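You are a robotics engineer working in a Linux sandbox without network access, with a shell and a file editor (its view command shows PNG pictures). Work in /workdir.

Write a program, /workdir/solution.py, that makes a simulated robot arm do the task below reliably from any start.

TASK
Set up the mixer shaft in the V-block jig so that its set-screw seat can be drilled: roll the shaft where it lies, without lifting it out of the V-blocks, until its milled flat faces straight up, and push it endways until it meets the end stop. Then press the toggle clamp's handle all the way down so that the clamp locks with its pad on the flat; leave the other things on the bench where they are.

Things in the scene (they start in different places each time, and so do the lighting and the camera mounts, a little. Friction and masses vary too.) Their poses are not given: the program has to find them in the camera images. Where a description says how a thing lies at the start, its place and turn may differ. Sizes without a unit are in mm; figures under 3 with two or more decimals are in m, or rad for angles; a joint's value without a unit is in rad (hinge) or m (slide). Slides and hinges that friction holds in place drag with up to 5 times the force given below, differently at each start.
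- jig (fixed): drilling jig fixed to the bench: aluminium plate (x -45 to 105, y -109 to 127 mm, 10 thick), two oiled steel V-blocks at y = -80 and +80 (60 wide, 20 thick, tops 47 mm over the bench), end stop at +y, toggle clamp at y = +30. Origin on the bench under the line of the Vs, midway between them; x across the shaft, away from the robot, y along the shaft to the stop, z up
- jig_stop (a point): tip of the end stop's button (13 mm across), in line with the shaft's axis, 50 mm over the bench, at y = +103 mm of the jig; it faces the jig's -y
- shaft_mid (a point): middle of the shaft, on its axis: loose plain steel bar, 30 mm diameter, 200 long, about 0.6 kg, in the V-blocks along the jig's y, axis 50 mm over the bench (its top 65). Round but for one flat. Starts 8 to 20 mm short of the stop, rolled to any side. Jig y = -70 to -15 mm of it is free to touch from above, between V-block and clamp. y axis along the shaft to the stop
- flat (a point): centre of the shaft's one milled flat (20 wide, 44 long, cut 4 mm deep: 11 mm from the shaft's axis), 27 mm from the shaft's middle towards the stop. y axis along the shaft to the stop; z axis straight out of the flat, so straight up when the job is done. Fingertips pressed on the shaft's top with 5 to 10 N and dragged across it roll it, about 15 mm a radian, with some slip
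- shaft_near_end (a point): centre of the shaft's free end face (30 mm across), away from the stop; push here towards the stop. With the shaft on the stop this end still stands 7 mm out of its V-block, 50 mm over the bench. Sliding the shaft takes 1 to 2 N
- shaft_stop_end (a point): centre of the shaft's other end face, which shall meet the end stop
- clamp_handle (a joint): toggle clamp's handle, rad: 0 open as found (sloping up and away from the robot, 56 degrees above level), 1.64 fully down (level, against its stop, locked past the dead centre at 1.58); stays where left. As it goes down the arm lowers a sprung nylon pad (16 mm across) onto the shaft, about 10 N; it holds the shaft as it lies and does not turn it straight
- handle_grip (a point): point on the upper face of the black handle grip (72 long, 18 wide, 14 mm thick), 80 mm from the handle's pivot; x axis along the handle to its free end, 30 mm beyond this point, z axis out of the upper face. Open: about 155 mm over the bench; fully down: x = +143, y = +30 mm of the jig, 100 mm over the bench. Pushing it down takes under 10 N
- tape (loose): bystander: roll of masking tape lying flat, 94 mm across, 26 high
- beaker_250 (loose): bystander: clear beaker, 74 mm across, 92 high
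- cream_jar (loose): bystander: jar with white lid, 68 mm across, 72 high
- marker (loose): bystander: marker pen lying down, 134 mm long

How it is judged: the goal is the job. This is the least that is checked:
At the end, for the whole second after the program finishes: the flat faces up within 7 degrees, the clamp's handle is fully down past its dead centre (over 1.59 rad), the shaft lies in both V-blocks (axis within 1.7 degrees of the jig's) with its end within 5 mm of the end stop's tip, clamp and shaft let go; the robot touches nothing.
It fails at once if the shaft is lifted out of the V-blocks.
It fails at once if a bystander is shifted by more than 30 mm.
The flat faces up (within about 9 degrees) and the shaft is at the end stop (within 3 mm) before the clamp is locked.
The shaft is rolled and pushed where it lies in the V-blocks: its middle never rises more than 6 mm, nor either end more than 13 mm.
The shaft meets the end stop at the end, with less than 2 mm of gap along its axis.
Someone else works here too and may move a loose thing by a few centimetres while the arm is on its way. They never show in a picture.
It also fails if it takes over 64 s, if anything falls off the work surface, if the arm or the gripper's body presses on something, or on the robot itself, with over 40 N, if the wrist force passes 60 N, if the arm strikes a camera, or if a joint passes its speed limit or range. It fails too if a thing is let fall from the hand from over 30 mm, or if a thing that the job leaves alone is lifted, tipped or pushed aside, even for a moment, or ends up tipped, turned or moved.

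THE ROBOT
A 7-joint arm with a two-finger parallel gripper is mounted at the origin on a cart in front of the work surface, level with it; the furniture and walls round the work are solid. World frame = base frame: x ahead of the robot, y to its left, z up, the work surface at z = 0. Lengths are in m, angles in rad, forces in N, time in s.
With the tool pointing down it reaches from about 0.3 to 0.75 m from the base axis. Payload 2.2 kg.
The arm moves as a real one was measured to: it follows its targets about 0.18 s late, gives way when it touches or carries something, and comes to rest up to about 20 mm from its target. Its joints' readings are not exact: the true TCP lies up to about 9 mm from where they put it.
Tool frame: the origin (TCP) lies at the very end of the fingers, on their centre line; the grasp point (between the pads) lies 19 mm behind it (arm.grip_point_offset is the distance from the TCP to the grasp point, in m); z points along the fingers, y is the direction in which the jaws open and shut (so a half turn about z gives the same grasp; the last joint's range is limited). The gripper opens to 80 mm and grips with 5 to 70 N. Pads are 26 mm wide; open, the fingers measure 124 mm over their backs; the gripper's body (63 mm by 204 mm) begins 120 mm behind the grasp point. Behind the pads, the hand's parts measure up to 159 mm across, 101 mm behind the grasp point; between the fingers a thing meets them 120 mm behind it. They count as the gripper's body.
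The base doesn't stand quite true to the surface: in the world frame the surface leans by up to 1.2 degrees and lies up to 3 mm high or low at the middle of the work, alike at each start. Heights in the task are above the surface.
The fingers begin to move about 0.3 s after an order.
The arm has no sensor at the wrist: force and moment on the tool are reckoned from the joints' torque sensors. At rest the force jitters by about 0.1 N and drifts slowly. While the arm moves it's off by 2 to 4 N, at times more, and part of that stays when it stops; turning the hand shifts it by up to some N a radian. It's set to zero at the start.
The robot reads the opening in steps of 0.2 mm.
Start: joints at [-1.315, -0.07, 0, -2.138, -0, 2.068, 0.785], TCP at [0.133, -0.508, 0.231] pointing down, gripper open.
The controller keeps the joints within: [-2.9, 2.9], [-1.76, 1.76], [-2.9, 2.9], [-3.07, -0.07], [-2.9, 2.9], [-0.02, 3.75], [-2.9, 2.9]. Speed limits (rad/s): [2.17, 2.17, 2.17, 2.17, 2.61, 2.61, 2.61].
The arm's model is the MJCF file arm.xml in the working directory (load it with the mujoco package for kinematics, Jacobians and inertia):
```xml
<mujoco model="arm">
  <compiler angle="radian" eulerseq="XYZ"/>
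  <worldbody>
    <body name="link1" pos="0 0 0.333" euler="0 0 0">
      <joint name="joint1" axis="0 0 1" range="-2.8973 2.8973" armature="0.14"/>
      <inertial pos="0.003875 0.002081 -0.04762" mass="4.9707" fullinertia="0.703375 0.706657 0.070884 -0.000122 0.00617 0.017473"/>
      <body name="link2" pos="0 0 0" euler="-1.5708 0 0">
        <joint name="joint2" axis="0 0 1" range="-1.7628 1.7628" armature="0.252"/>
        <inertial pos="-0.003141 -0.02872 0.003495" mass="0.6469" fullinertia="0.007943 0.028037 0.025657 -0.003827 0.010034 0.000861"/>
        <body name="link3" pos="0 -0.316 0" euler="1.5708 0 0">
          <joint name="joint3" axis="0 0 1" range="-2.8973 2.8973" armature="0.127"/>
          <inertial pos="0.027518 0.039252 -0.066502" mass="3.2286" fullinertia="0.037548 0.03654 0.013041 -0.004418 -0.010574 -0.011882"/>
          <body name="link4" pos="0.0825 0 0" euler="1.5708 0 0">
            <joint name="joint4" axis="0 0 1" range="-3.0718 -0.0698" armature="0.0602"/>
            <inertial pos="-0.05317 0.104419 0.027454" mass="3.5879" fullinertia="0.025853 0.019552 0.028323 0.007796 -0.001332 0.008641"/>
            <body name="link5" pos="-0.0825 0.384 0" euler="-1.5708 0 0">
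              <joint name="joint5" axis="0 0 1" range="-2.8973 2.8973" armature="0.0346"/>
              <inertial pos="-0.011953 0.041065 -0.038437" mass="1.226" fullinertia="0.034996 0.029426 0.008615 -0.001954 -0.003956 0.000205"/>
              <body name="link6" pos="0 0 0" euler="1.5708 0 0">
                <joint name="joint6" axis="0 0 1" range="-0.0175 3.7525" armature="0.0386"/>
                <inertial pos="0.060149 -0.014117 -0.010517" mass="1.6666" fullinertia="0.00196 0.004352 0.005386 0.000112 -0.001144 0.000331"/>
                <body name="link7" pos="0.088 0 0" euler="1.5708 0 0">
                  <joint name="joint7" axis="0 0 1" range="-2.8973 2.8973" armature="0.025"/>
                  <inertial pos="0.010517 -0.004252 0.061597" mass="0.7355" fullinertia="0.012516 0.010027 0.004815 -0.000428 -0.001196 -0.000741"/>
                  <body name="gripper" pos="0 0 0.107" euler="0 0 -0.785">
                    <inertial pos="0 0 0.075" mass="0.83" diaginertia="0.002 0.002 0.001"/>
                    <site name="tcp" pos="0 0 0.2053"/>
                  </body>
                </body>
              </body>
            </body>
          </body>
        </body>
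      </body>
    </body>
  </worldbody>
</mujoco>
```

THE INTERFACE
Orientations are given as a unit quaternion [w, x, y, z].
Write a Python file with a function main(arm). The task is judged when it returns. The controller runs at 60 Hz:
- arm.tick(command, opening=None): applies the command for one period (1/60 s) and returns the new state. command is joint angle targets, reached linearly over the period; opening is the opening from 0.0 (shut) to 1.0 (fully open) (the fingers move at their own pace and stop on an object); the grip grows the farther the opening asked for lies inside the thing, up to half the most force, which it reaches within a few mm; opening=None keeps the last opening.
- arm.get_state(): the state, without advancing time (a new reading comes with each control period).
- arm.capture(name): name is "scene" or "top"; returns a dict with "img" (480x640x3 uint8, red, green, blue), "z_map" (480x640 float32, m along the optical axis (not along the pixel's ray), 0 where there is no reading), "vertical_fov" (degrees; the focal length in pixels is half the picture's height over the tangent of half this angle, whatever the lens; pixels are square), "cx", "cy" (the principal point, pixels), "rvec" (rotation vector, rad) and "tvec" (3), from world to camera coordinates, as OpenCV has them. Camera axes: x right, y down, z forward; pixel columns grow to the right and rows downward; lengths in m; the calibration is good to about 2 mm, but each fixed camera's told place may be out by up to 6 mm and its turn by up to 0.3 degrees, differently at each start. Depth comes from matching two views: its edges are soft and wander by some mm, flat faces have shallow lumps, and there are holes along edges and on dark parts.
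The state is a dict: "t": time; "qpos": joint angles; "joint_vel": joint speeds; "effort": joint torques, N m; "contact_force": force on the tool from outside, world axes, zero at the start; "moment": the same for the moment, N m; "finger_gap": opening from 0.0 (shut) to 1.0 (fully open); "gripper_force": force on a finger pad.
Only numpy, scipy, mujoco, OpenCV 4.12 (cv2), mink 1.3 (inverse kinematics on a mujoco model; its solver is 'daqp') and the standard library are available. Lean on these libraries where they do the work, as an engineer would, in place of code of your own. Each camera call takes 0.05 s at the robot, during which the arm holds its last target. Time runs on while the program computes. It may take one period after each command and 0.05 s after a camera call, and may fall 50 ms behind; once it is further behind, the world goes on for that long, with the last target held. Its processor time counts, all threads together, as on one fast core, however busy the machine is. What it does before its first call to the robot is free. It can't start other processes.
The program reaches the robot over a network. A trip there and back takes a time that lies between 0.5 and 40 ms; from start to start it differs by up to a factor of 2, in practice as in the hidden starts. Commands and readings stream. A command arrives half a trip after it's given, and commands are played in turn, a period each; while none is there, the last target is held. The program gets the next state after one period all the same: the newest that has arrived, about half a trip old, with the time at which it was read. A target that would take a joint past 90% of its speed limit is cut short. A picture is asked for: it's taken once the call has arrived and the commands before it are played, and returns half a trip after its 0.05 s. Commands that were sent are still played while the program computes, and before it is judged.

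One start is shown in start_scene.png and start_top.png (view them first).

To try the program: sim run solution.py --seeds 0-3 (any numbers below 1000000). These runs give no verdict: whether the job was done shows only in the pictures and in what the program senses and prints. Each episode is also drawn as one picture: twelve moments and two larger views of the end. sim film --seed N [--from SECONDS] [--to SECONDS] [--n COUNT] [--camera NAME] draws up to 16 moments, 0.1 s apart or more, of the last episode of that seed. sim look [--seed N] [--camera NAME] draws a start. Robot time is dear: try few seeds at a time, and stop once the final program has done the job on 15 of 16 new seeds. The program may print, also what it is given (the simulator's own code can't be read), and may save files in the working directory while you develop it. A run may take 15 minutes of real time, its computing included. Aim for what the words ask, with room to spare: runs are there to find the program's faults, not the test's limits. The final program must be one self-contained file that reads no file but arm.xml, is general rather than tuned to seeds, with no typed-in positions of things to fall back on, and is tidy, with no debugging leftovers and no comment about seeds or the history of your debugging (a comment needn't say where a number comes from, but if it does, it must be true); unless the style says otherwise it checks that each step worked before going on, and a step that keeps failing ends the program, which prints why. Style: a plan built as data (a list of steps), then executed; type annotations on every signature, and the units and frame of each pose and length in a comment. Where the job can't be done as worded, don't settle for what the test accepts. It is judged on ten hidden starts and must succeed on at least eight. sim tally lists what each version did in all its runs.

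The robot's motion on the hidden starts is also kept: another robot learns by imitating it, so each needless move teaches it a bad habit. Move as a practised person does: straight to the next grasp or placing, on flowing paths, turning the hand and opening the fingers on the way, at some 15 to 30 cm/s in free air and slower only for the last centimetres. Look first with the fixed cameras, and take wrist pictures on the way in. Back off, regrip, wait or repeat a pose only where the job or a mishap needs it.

View /workdir/start_scene.png

View /workdir/start_top.png

```bash
cd /workdir; ls -la; sim --help; sim run --help; sim look --help; sim film --help; nproc; python -V; python -c "import matplotlib"
```

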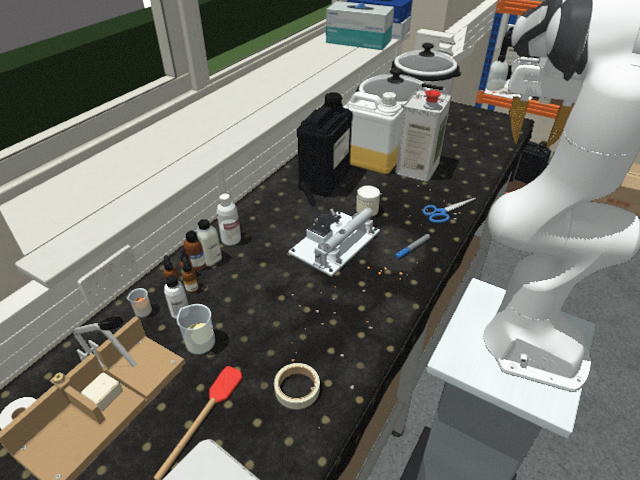

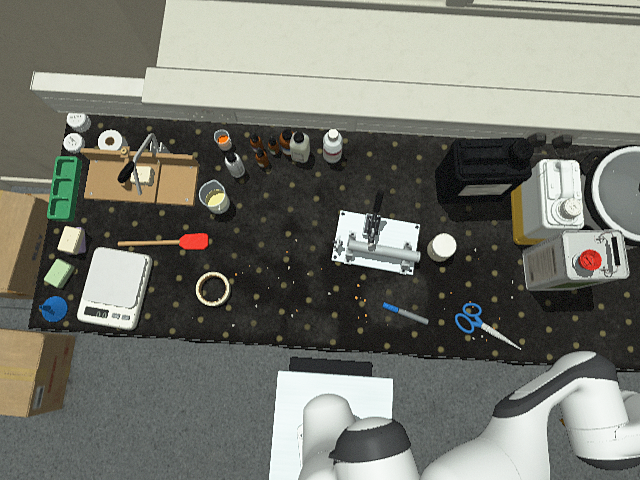

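```text
total 1116
drwxr-xr-x  3 agent agent   4096 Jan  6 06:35 .
drwxr-xr-x 23 root  root    4096 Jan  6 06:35 ..
-rw-r--r--  1 agent agent   2537 Jan  1  1970 arm.xml
drwxr-xr-x  2 agent agent   4096 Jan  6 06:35 pics
-rw-r--r--  1 agent agent 561227 Jan  1  1970 start_scene.png
-rw-r--r--  1 agent agent 557349 Jan  1  1970 start_top.png
usage: sim [-h] {run,look,film,tally} ...

positional arguments:
  {run,look,film,tally}

options:
  -h, --help            show this help message and exit
usage: sim run [-h] [--seeds SEEDS] [--film] program

positional arguments:
  program

options:
  -h, --help     show this help message and exit
  --seeds SEEDS
  --film
usage: sim look [-h] [--seed SEED] [--camera CAMERA]

options:
  -h, --help       show this help message and exit
  --seed SEED
  --camera CAMERA
usage: sim film [-h] [--seed SEED] [--from START] [--to STOP] [--n N]
                [--camera CAMERA]

options:
  -h, --help       show this help message and exit
  --seed SEED
  --from START
  --to STOP
  --n N
  --camera CAMERA
4
Python 3.13.15
Traceback (most recent call last):
  File "<string>", line 1, in <module>
    import matplotlib
ModuleNotFoundError: No module named 'matplotlib'
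```

```bash
cd /workdir; mkdir -p dev; cat > dev/cap.py <<'E'
import numpy as np, pickle, time, os
def main(arm):
    d={'state':arm.get_state(),'off':arm.grip_point_offset}
    for n in ('top','scene'):
        d[n]=[arm.capture(n) for _ in range(4)]
    i=0
    while os.path.exists(f'dev/cap{i}.pkl'): i+=1
    pickle.dump(d,open(f'dev/cap{i}.pkl','wb'))
    print(i,d['state'],{k:v for k,v in d['top'][0].items() if k not in('img','z_map')},{k:v for k,v in d['scene'][0].items() if k not in('img','z_map')}, [a for a in dir(arm) if a[0]!='_'])
E
time sim run dev/cap.py --seeds 0-7; ls pics dev
```

```text
seed 0: ran (1.97 s)
  peaks (forces smoothed over 0.04 s; joint_speed as a share of its limit): {'wrist_N': 0.06, 'joint_speed': 0.0}
  printed:
    2 {'t': 0.0, 'qpos': array([-1.31502977e+00, -6.41912652e-02,  5.69289137e-05, -2.13778299e+00,
           -2.31496831e-05,  2.06797484e+00,  7.85056051e-01]), 'joint_vel': array([-3.30934776e-03, -1.45894322e-03, -2.92224228e-03, -9.75024128e-05,
            1.43218405e-03,  4.03377879e-03,  4.59005840e-04]), 'effort': array([ -0.19454502, -28.87293009,  -0.25184533,  23.1975971 ,
             0.55961516,   2.54780098,  -0.07546275]), 'contact_force': array([0., 0., 0.]), 'moment': array([-0.0021255 , -0.00137485, -0.00319708]), 'gripper_force': 0.0, 'finger_gap': 1.0} {'vertical_fov': 51.540739619864524, 'cx': 322.55342956218567, 'cy': 238.95946454164564, 'rvec': array([ 2.10353889, -2.11235693,  0.23203805]), 'tvec': array([0.06982763, 0.52944345, 1.31453504])} {'vertical_fov': 53.05637913260208, 'cx': 315.193164222242, 'cy': 237.79092793932276, 'rvec': array([ 0.66174554, -2.56002397,  1.19333917]), 'tvec': array([0.44119093, 0.20699041, 1.09201679])} ['PlanningError', 'capture', 'get_state', 'grip_point_offset', 'tick']
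seed 1: ran (1.98 s)
  peaks (forces smoothed over 0.04 s; joint_speed as a share of its limit): {'wrist_N': 0.06, 'joint_speed': 0.0}
  printed:
    1 {'t': 0.0, 'qpos': array([-1.31499387e+00, -6.41583644e-02,  6.86283536e-06, -2.13781873e+00,
           -1.30083058e-05,  2.06806980e+00,  7.84985091e-01]), 'joint_vel': array([-0.0028455 , -0.00028095,  0.0031295 ,  0.00264658,  0.00183035,
            0.00162607,  0.00136776]), 'effort': array([ -0.19241103, -28.8570512 ,  -0.24421176,  23.21649915,
             0.57375988,   2.55389958,  -0.07571137]), 'contact_force': array([0., 0., 0.]), 'moment': array([ 0.00315491, -0.0072183 ,  0.00213561]), 'gripper_force': 0.0, 'finger_gap': 1.0} {'vertical_fov': 51.540739619864524, 'cx': 322.55342956218567, 'cy': 238.95946454164564, 'rvec': array([ 2.103113  , -2.14266779,  0.21115205]), 'tvec': array([0.05964954, 0.49535177, 1.32297523])} {'vertical_fov': 53.05637913260208, 'cx': 315.193164222242, 'cy': 237.79092793932276, 'rvec': array([ 0.73108838, -2.53827032,  1.18607631]), 'tvec': array([0.48465705, 0.22058523, 1.08745982])} ['PlanningError', 'capture', 'get_state', 'grip_point_offset', 'tick']
seed 2: ran (1.97 s)
  peaks (forces smoothed over 0.04 s; joint_speed as a share of its limit): {'wrist_N': 0.06, 'joint_speed': 0.0}
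  printed:
    3 {'t': 0.0, 'qpos': array([-1.31494555e+00, -6.41571356e-02,  2.99524188e-05, -2.13778634e+00,
           -5.20669084e-05,  2.06809860e+00,  7.85009016e-01]), 'joint_vel': array([ 1.83995590e-03,  9.84636653e-04,  1.60564745e-03, -2.40997620e-03,
            1.43878010e-03,  7.57479687e-06,  3.87251527e-04]), 'effort': array([ -0.19483148, -28.87162622,  -0.26794403,  23.1974239 ,
             0.56396535,   2.54887865,  -0.09263829]), 'contact_force': array([0., 0., 0.]), 'moment': array([ 0.00079455,  0.00414524, -0.00225765]), 'gripper_force': 0.0, 'finger_gap': 1.0} {'vertical_fov': 51.540739619864524, 'cx': 322.55342956218567, 'cy': 238.95946454164564, 'rvec': array([ 2.08109223, -2.13413686,  0.21923227]), 'tvec': array([0.06872948, 0.51267503, 1.3436723 ])} {'vertical_fov': 53.05637913260208, 'cx': 315.193164222242, 'cy': 237.79092793932276, 'rvec': array([ 0.7242141 , -2.54967009,  1.18962074]), 'tvec': array([0.44524513, 0.22425472, 1.0935215 ])} ['PlanningError', 'capture', 'get_state', 'grip_point_offset', 'tick']
seed 3: ran (1.94 s)
  peaks (forces smoothed over 0.04 s; joint_speed as a share of its limit): {'wrist_N': 0.06, 'joint_speed': 0.0}
  printed:
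    0 {'t': 0.0, 'qpos': array([-1.31498037e+00, -6.41635952e-02, -5.90452977e-06, -2.13779042e+00,
            3.53096119e-05,  2.06805088e+00,  7.85020337e-01]), 'joint_vel': array([ 1.84225616e-04,  1.61066484e-03, -9.21232956e-04, -1.67143918e-03,
           -9.79819883e-05, -2.71165139e-03, -2.63991831e-05]), 'effort': array([ -0.17871026, -28.86484539,  -0.25965383,  23.18292246,
             0.56355253,   2.55809516,  -0.07239738]), 'contact_force': array([0., 0., 0.]), 'moment': array([-0.00209973, -0.00291901, -0.00446367]), 'gripper_force': 0.0, 'finger_gap': 1.0} {'vertical_fov': 51.540739619864524, 'cx': 322.55342956218567, 'cy': 238.95946454164564, 'rvec': array([ 2.10172019, -2.12854028,  0.20820455]), 'tvec': array([0.06196627, 0.51083512, 1.34202215])} {'vertical_fov': 53.05637913260208, 'cx': 315.193164222242, 'cy': 237.79092793932276, 'rvec': array([ 0.75503612, -2.54408111,  1.19916159]), 'tvec': array([0.45631645, 0.23822323, 1.09843367])} ['PlanningError', 'capture', 'get_state', 'grip_point_offset', 'tick']
seed 4: ran (1.94 s)
  peaks (forces smoothed over 0.04 s; joint_speed as a share of its limit): {'wrist_N': 0.06, 'joint_speed': 0.0}
  printed:
    5 {'t': 0.0, 'qpos': array([-1.31498541e+00, -6.41568530e-02,  1.98148027e-05, -2.13776163e+00,
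           -5.51953093e-06,  2.06804843e+00,  7.84942431e-01]), 'joint_vel': array([-1.05447477e-03, -1.55384808e-03, -1.75148882e-03,  6.50587096e-04,
            1.11856938e-03, -1.41704774e-03, -3.46234491e-05]), 'effort': array([ -0.18913306, -28.88447709,  -0.2654565 ,  23.20033591,
             0.55632902,   2.5697829 ,  -0.09648495]), 'contact_force': array([0., 0., 0.]), 'moment': array([ 0.0082909 , -0.00595487,  0.00890347]), 'gripper_force': 0.0, 'finger_gap': 1.0} {'vertical_fov': 51.540739619864524, 'cx': 322.55342956218567, 'cy': 238.95946454164564, 'rvec': array([ 2.02852624, -2.18236851,  0.23376602]), 'tvec': array([0.08385576, 0.52749139, 1.30588023])} {'vertical_fov': 53.05637913260208, 'cx': 315.193164222242, 'cy': 237.79092793932276, 'rvec': array([ 0.72702767, -2.55545474,  1.19017012]), 'tvec': array([0.46487997, 0.22763169, 1.11464615])} ['PlanningError', 'capture', 'get_state', 'grip_point_offset', 'tick']
seed 5: ran (2.1 s, 0.19 s of it while the program computed)
  peaks (forces smoothed over 0.04 s; joint_speed as a share of its limit): {'wrist_N': 0.06, 'joint_speed': 0.0}
  printed:
    4 {'t': 0.0, 'qpos': array([-1.31497767e+00, -6.41949195e-02,  1.04799640e-05, -2.13784517e+00,
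            1.30029154e-06,  2.06800333e+00,  7.84931558e-01]), 'joint_vel': array([-0.00169318, -0.002957  ,  0.00066931, -0.00014695,  0.00130019,
           -0.00478225, -0.0018737 ]), 'effort': array([ -0.18251001, -28.8883338 ,  -0.25090324,  23.17561349,
             0.55346364,   2.54493515,  -0.06898281]), 'contact_force': array([0., 0., 0.]), 'moment': array([-0.00070068,  0.00187549,  0.00300643]), 'gripper_force': 0.0, 'finger_gap': 1.0} {'vertical_fov': 51.540739619864524, 'cx': 322.55342956218567, 'cy': 238.95946454164564, 'rvec': array([ 2.0643317 , -2.14193201,  0.23777775]), 'tvec': array([0.07103371, 0.51837205, 1.33758284])} {'vertical_fov': 53.05637913260208, 'cx': 315.193164222242, 'cy': 237.79092793932276, 'rvec': array([ 0.71853109, -2.51463193,  1.21709983]), 'tvec': array([0.4849807 , 0.24033483, 1.08895733])} ['PlanningError', 'capture', 'get_state', 'grip_point_offset', 'tick']
seed 6: ran (2.15 s, 0.14 s of it while the program computed)
  peaks (forces smoothed over 0.04 s; joint_speed as a share of its limit): {'wrist_N': 0.06, 'joint_speed': 0.0}
  printed:
    6 {'t': 0.0, 'qpos': array([-1.31503300e+00, -6.42008161e-02,  9.18326824e-06, -2.13780582e+00,
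           -6.39976665e-05,  2.06809240e+00,  7.84993673e-01]), 'joint_vel': array([ 7.17416893e-05, -1.80216430e-03, -1.30748157e-03,  8.85210562e-04,
            5.47619341e-04, -1.61084182e-03,  2.65767901e-04]), 'effort': array([ -0.17566699, -28.85787403,  -0.25116767,  23.20044563,
             0.54644716,   2.55701796,  -0.08679771]), 'contact_force': array([0., 0., 0.]), 'moment': array([0.00364753, 0.00132737, 0.00169175]), 'gripper_force': 0.0, 'finger_gap': 1.0} {'vertical_fov': 51.540739619864524, 'cx': 322.55342956218567, 'cy': 238.95946454164564, 'rvec': array([ 2.13595492, -2.08617154,  0.21833358]), 'tvec': array([0.03424747, 0.50765193, 1.34470244])} {'vertical_fov': 53.05637913260208, 'cx': 315.193164222242, 'cy': 237.79092793932276, 'rvec': array([ 0.68166566, -2.54736776,  1.19387191]), 'tvec': array([0.48133331, 0.22557406, 1.11342079])} ['PlanningError', 'capture', 'get_state', 'grip_point_offset', 'tick']
seed 7: ran (2.17 s, 0.15 s of it while the program computed)
  peaks (forces smoothed over 0.04 s; joint_speed as a share of its limit): {'wrist_N': 0.06, 'joint_speed': 0.0}
  printed:
    7 {'t': 0.0, 'qpos': array([-1.31501984e+00, -6.41556285e-02,  1.53401486e-06, -2.13785895e+00,
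           -5.23012715e-06,  2.06801495e+00,  7.84991786e-01]), 'joint_vel': array([ 6.22209075e-06,  1.33168699e-04,  2.30778130e-03, -1.91538619e-03,
            1.07089280e-03,  4.59296283e-04, -1.22245672e-03]), 'effort': array([ -0.1619631 , -28.88263674,  -0.27757673,  23.21513988,
             0.55516151,   2.53072954,  -0.07429568]), 'contact_force': array([0., 0., 0.]), 'moment': array([-0.00445244,  0.00298173,  0.00807771]), 'gripper_force': 0.0, 'finger_gap': 1.0} {'vertical_fov': 51.540739619864524, 'cx': 322.55342956218567, 'cy': 238.95946454164564, 'rvec': array([ 2.11367831, -2.14156438,  0.24294228]), 'tvec': array([0.03817692, 0.50749642, 1.31638108])} {'vertical_fov': 53.05637913260208, 'cx': 315.193164222242, 'cy': 237.79092793932276, 'rvec': array([ 0.71563323, -2.51238488,  1.22155012]), 'tvec': array([0.45560026, 0.24472585, 1.08070569])} ['PlanningError', 'capture', 'get_state', 'grip_point_offset', 'tick']
8 run
dev:
cap.py
cap0.pkl
cap1.pkl
cap2.pkl
cap3.pkl
cap4.pkl
cap5.pkl
cap6.pkl
cap7.pkl

pics:

real	1m18.025s
user	0m0.036s
sys	0m0.008s
```

```bash
cd /workdir; ls -R . | head -50; cat > dev/v.py <<'E'
import numpy as np,pickle,cv2
from scipy.spatial.transform import Rotation as R
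def cloud(c):
    f=240/np.tan(np.radians(c['vertical_fov'])/2);v,u=np.mgrid[:480,:640];z=c['z_map']
    P=np.dstack([(u-c['cx'])/f*z,(v-c['cy'])/f*z,z]);Rm=R.from_rotvec(c['rvec']).as_matrix()
    return (P-c['tvec'])@Rm
def proj(c,p):
    f=240/np.tan(np.radians(c['vertical_fov'])/2);q=R.from_rotvec(c['rvec']).apply(p)+c['tvec']
    return q[...,:2]/q[...,2:]*f+[c['cx'],c['cy']]
if __name__=='__main__':
  for n in('top','scene'):
    T=[];D=[]
    for i in range(8):
        d=pickle.load(open(f'dev/cap{i}.pkl','rb'));c=d[n][0]
        P=cloud(d['top'][0]);im=d['top'][0]['img']
        m=(im.min(2)>180)&(abs(P[...,2]-.01)<.012)&(P[...,0]>.3)&(P[...,0]<.75)&(abs(P[...,1])<.35)
        p=np.median(P[m],0);u,v=proj(c,p+[0,0,.03]).astype(int);print(p,-R.from_rotvec(c['rvec']).inv().apply(c['tvec']))
        T.append(cv2.resize(c['img'][v-55:v+45,u-60:u+60,::-1],None,fx=4,fy=4,interpolation=cv2.INTER_CUBIC))
        h=cloud(c)[v-55:v+45,u-60:u+60,2];hh=cv2.applyColorMap(np.clip((h+.01)/.11*255,0,255).astype('u1'),cv2.COLORMAP_TURBO);hh[c['z_map'][v-55:v+45,u-60:u+60]==0]=0
        D.append(cv2.resize(hh,None,fx=4,fy=4,interpolation=0))
    cv2.imwrite(f'dev/{n}.png',np.vstack([np.hstack(T[:4]),np.hstack(T[4:]),np.hstack(D[:4])]))
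    print(np.std([c['z_map'][v-5:v+5,u-5:u+5] for c in d[n]],0).mean(),np.std([c['img'][v-5:v+5,u-5:u+5] for c in d[n]],0).mean())
E
python dev/v.py
```

View /workdir/dev/top.png

View /workdir/dev/scene.png

```text
.:
arm.xml
dev
pics
start_scene.png
start_top.png

./dev:
cap.py
cap0.pkl
cap1.pkl
cap2.pkl
cap3.pkl
cap4.pkl
cap5.pkl
cap6.pkl
cap7.pkl

./pics:
[ 0.55933213 -0.01602063  0.01082557] [0.23566584 0.05290812 1.41685501]
[0.44447522 0.17333993 0.0111862 ] [0.23431057 0.06083615 1.39305148]
[0.58181815 0.04934988 0.0172865 ] [0.23450291 0.07153101 1.39752651]
[0.60667433 0.06460517 0.00837944] [0.22038024 0.05333904 1.42183057]
[ 0.61111824 -0.0201594   0.0056262 ] [0.21073365 0.05925267 1.41949416]
[ 0.52373148 -0.01299419  0.00495225] [0.23652445 0.05903965 1.38966638]
[0.52894667 0.05151195 0.01104468] [0.21850716 0.0405299  1.4204647 ]
[0.55387171 0.10864674 0.01110111] [0.23565354 0.06975865 1.3897735 ]
0.008657434 0.8181331230937701
[ 0.55933213 -0.01602063  0.01082557] [0.01824297 0.8350309  0.87972845]
[0.44447522 0.17333993 0.0111862 ] [0.02959728 0.8420299  0.86961417]
[0.58181815 0.04934988 0.0172865 ] [0.01344524 0.82364248 0.86684914]
[0.60667433 0.06460517 0.00837944] [0.00872011 0.82335068 0.87540864]
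[ 0.61111824 -0.0201594   0.0056262 ] [0.02033902 0.85130347 0.86813818]
[ 0.52373148 -0.01299419  0.00495225] [0.02465054 0.84585148 0.8912313 ]
[0.52894667 0.05151195 0.01104468] [0.0309933  0.85153933 0.89229561]
[0.55387171 0.10864674 0.01110111] [-4.63408783e-04  8.30307926e-01  8.63698822e-01]
0.11188524 1.6722190924764448
```

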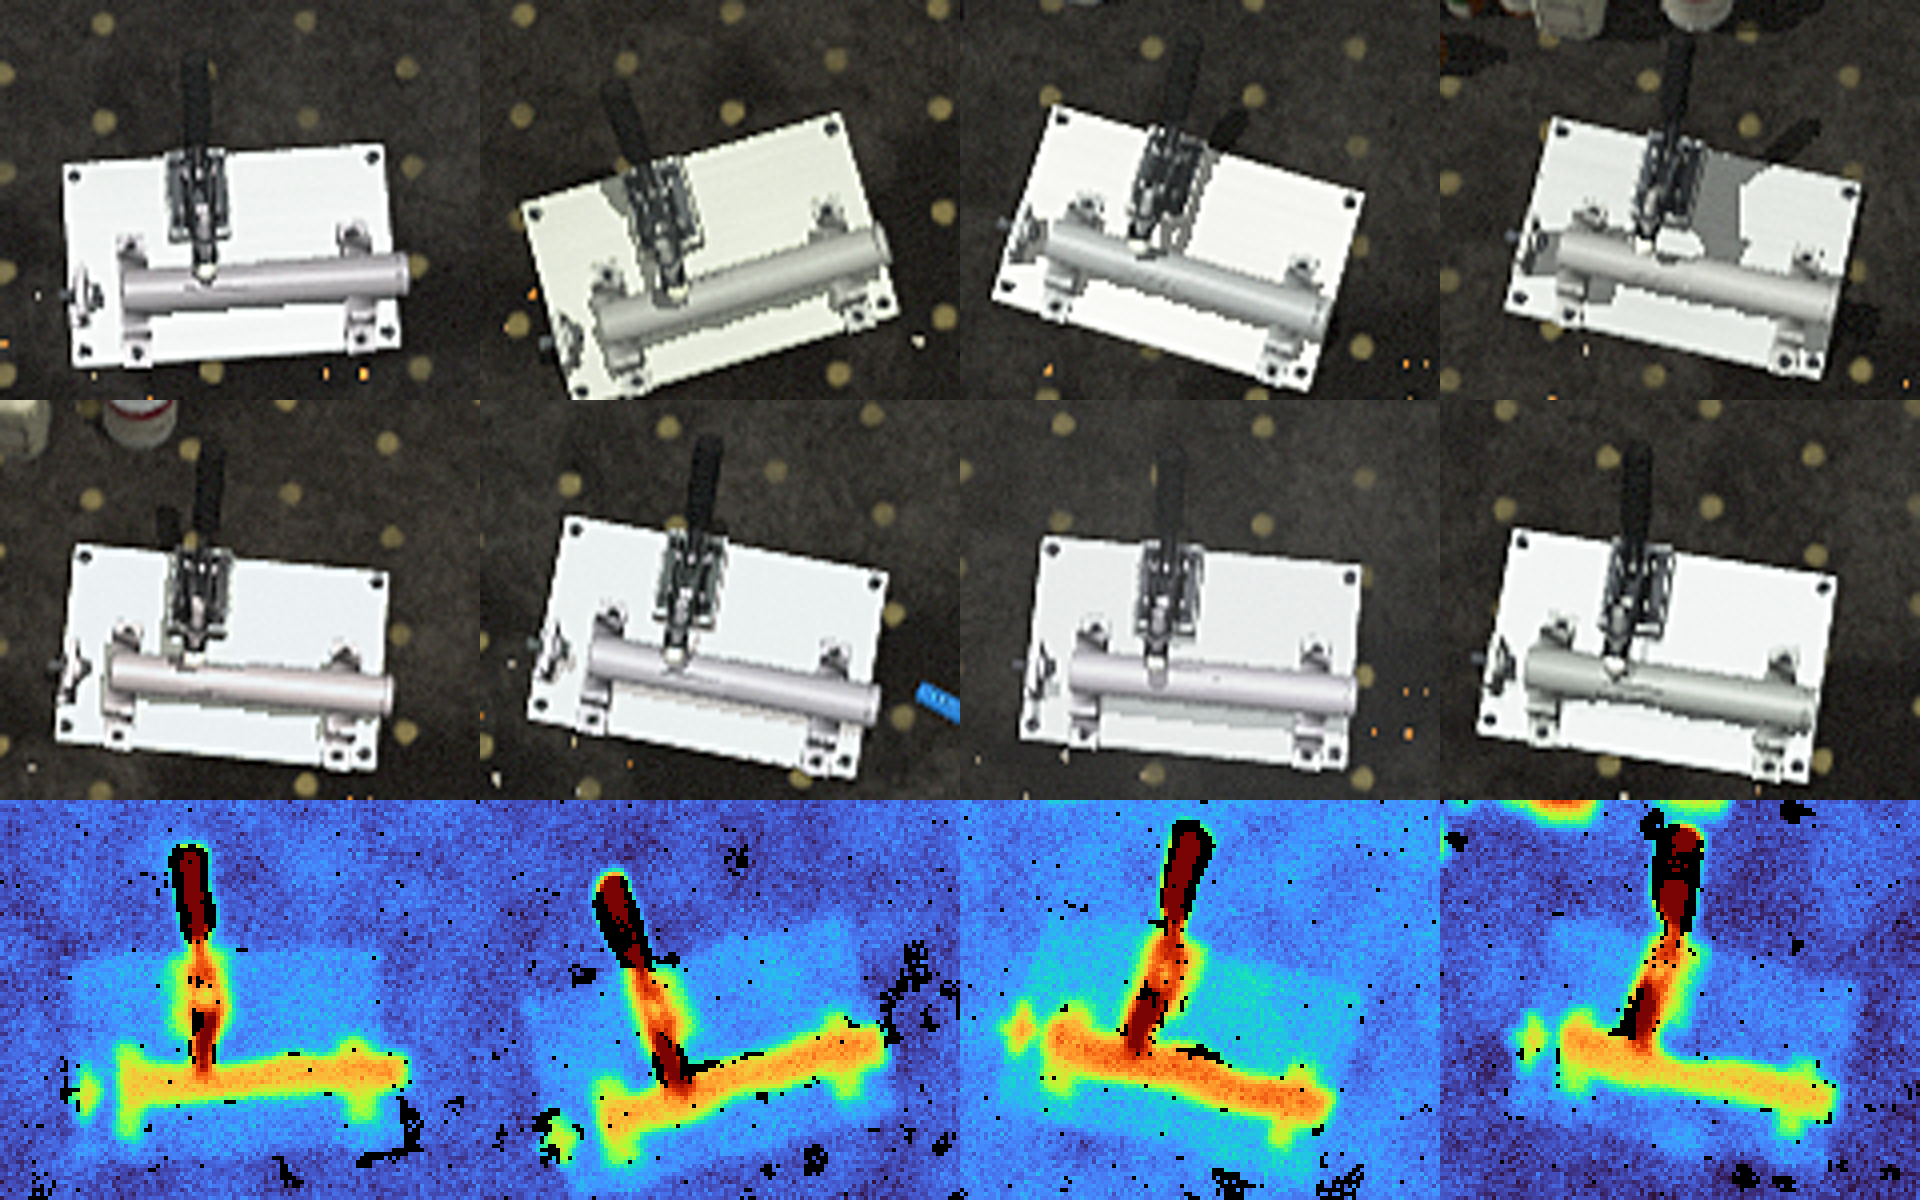

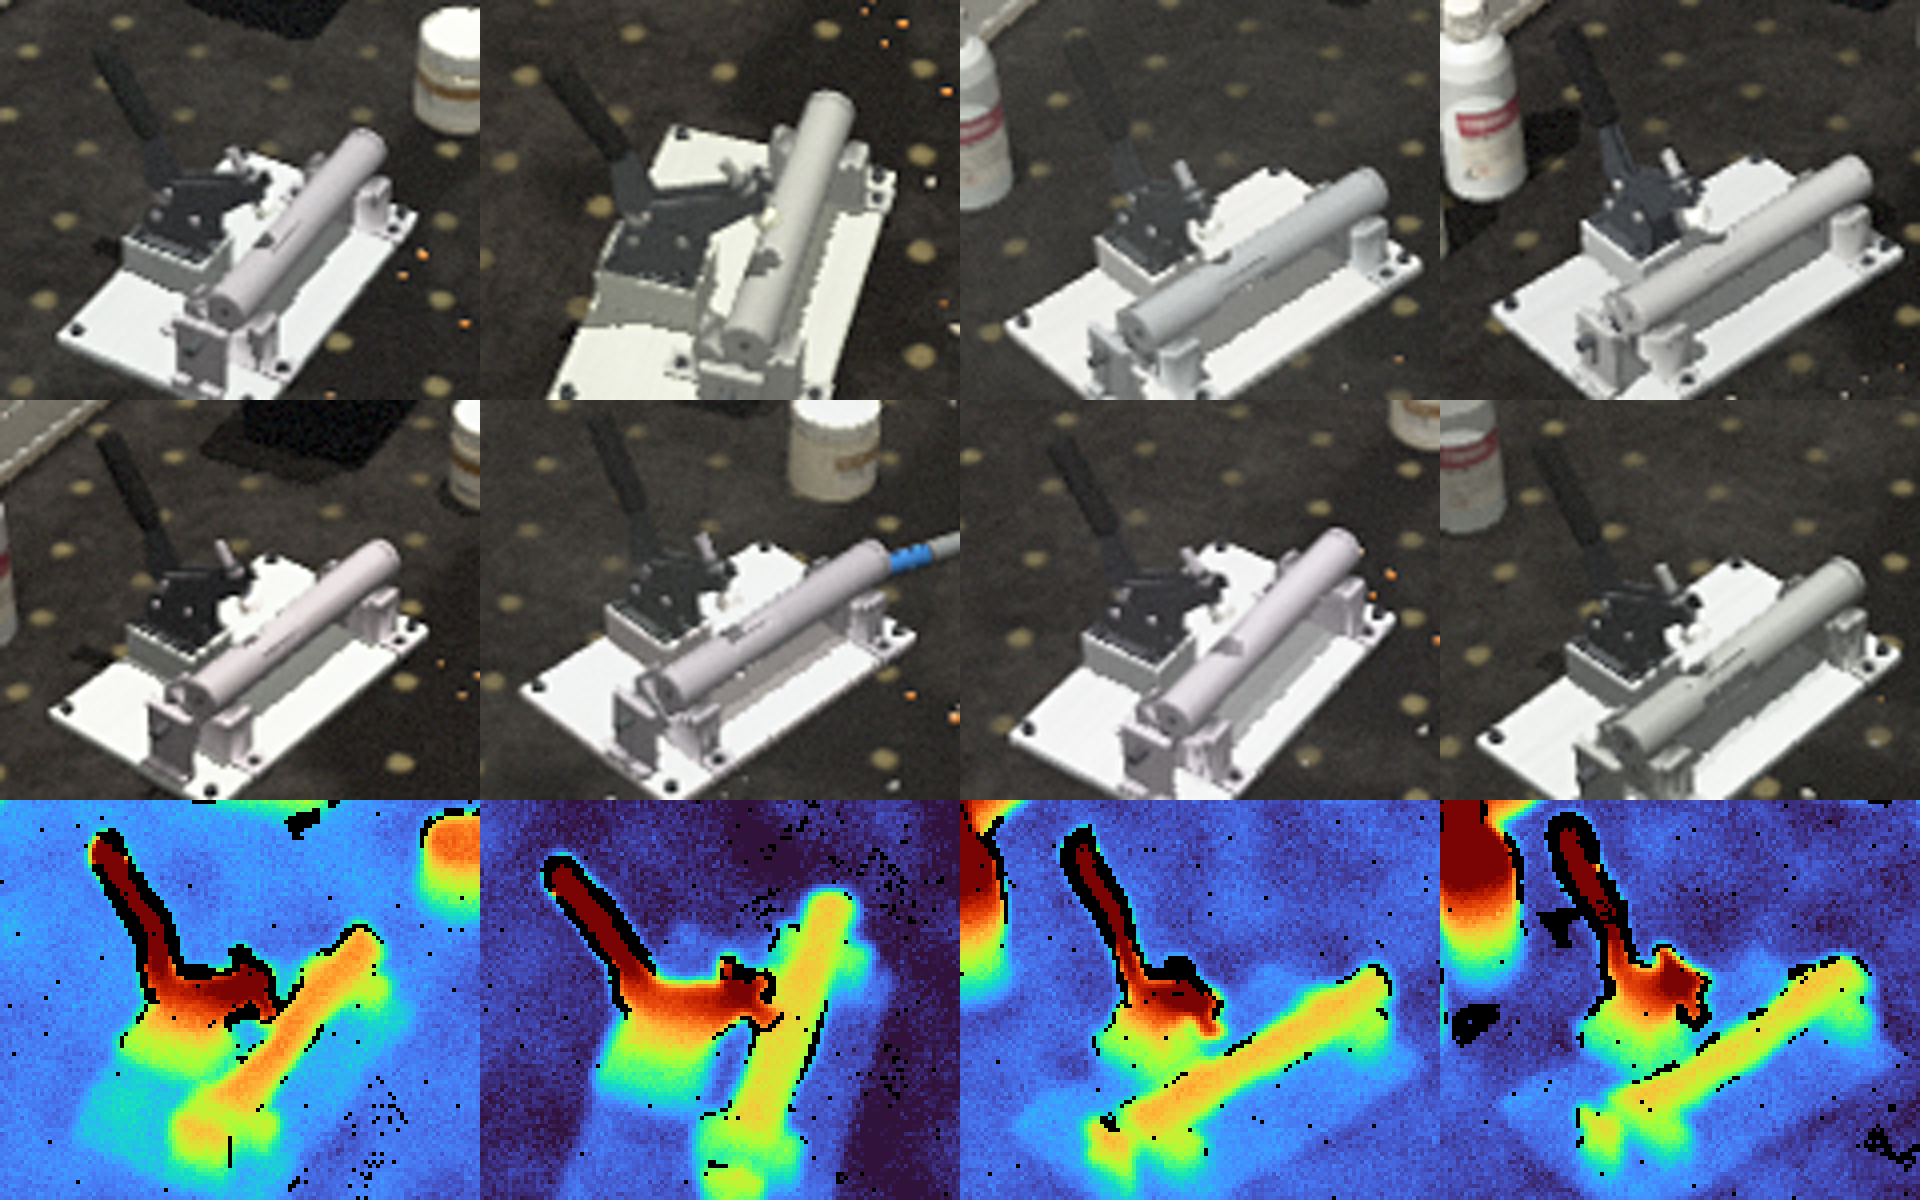

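```bash
cd /workdir; cat > dev/v2.py <<'E'
from v import *
for n in('top','scene'):
    T=[]
    for i in range(8):
        d=pickle.load(open(f'dev/cap{i}.pkl','rb'));c=d[n][0]
        P=cloud(d['top'][0]);im=d['top'][0]['img']
        m=(im.min(2)>180)&(abs(P[...,2]-.01)<.012)&(P[...,0]>.3)&(P[...,0]<.75)&(abs(P[...,1])<.35)
        p=np.median(P[m],0);u,v=proj(c,p+[-.04,0.01,.05]).astype(int)
        a=np.mean([c['img'] for c in d[n]],0)
        a=np.clip((a-70)*1.5,0,255).astype('u1')
        T.append(cv2.resize(a[v-20:v+20,u-32:u+32,::-1],None,fx=10,fy=10,interpolation=0))
    T.append(T[0]*0)
    cv2.imwrite(f'dev/{n}.png',np.vstack([np.hstack(T[:3]),np.hstack(T[3:6]),np.hstack(T[6:])]))
d=pickle.load(open(f'dev/cap0.pkl','rb'))
cv2.imwrite('dev/g.png',cv2.resize(d['scene'][0]['img'][30:170,470:620,::-1],None,fx=6,fy=6,interpolation=2))
E
python dev/v2.py; sim look --seed 1; sim look --seed 1 --camera foo; sim film --seed 1 --n 2; ls pics
```

View /workdir/dev/top.png

View /workdir/dev/scene.png

View /workdir/dev/g.png

```text
picture: /workdir/pics/look_1.png
picture: /workdir/pics/part_0_1.png
look_1.png
part_0_1.png
refused: cameras: scene, top
```

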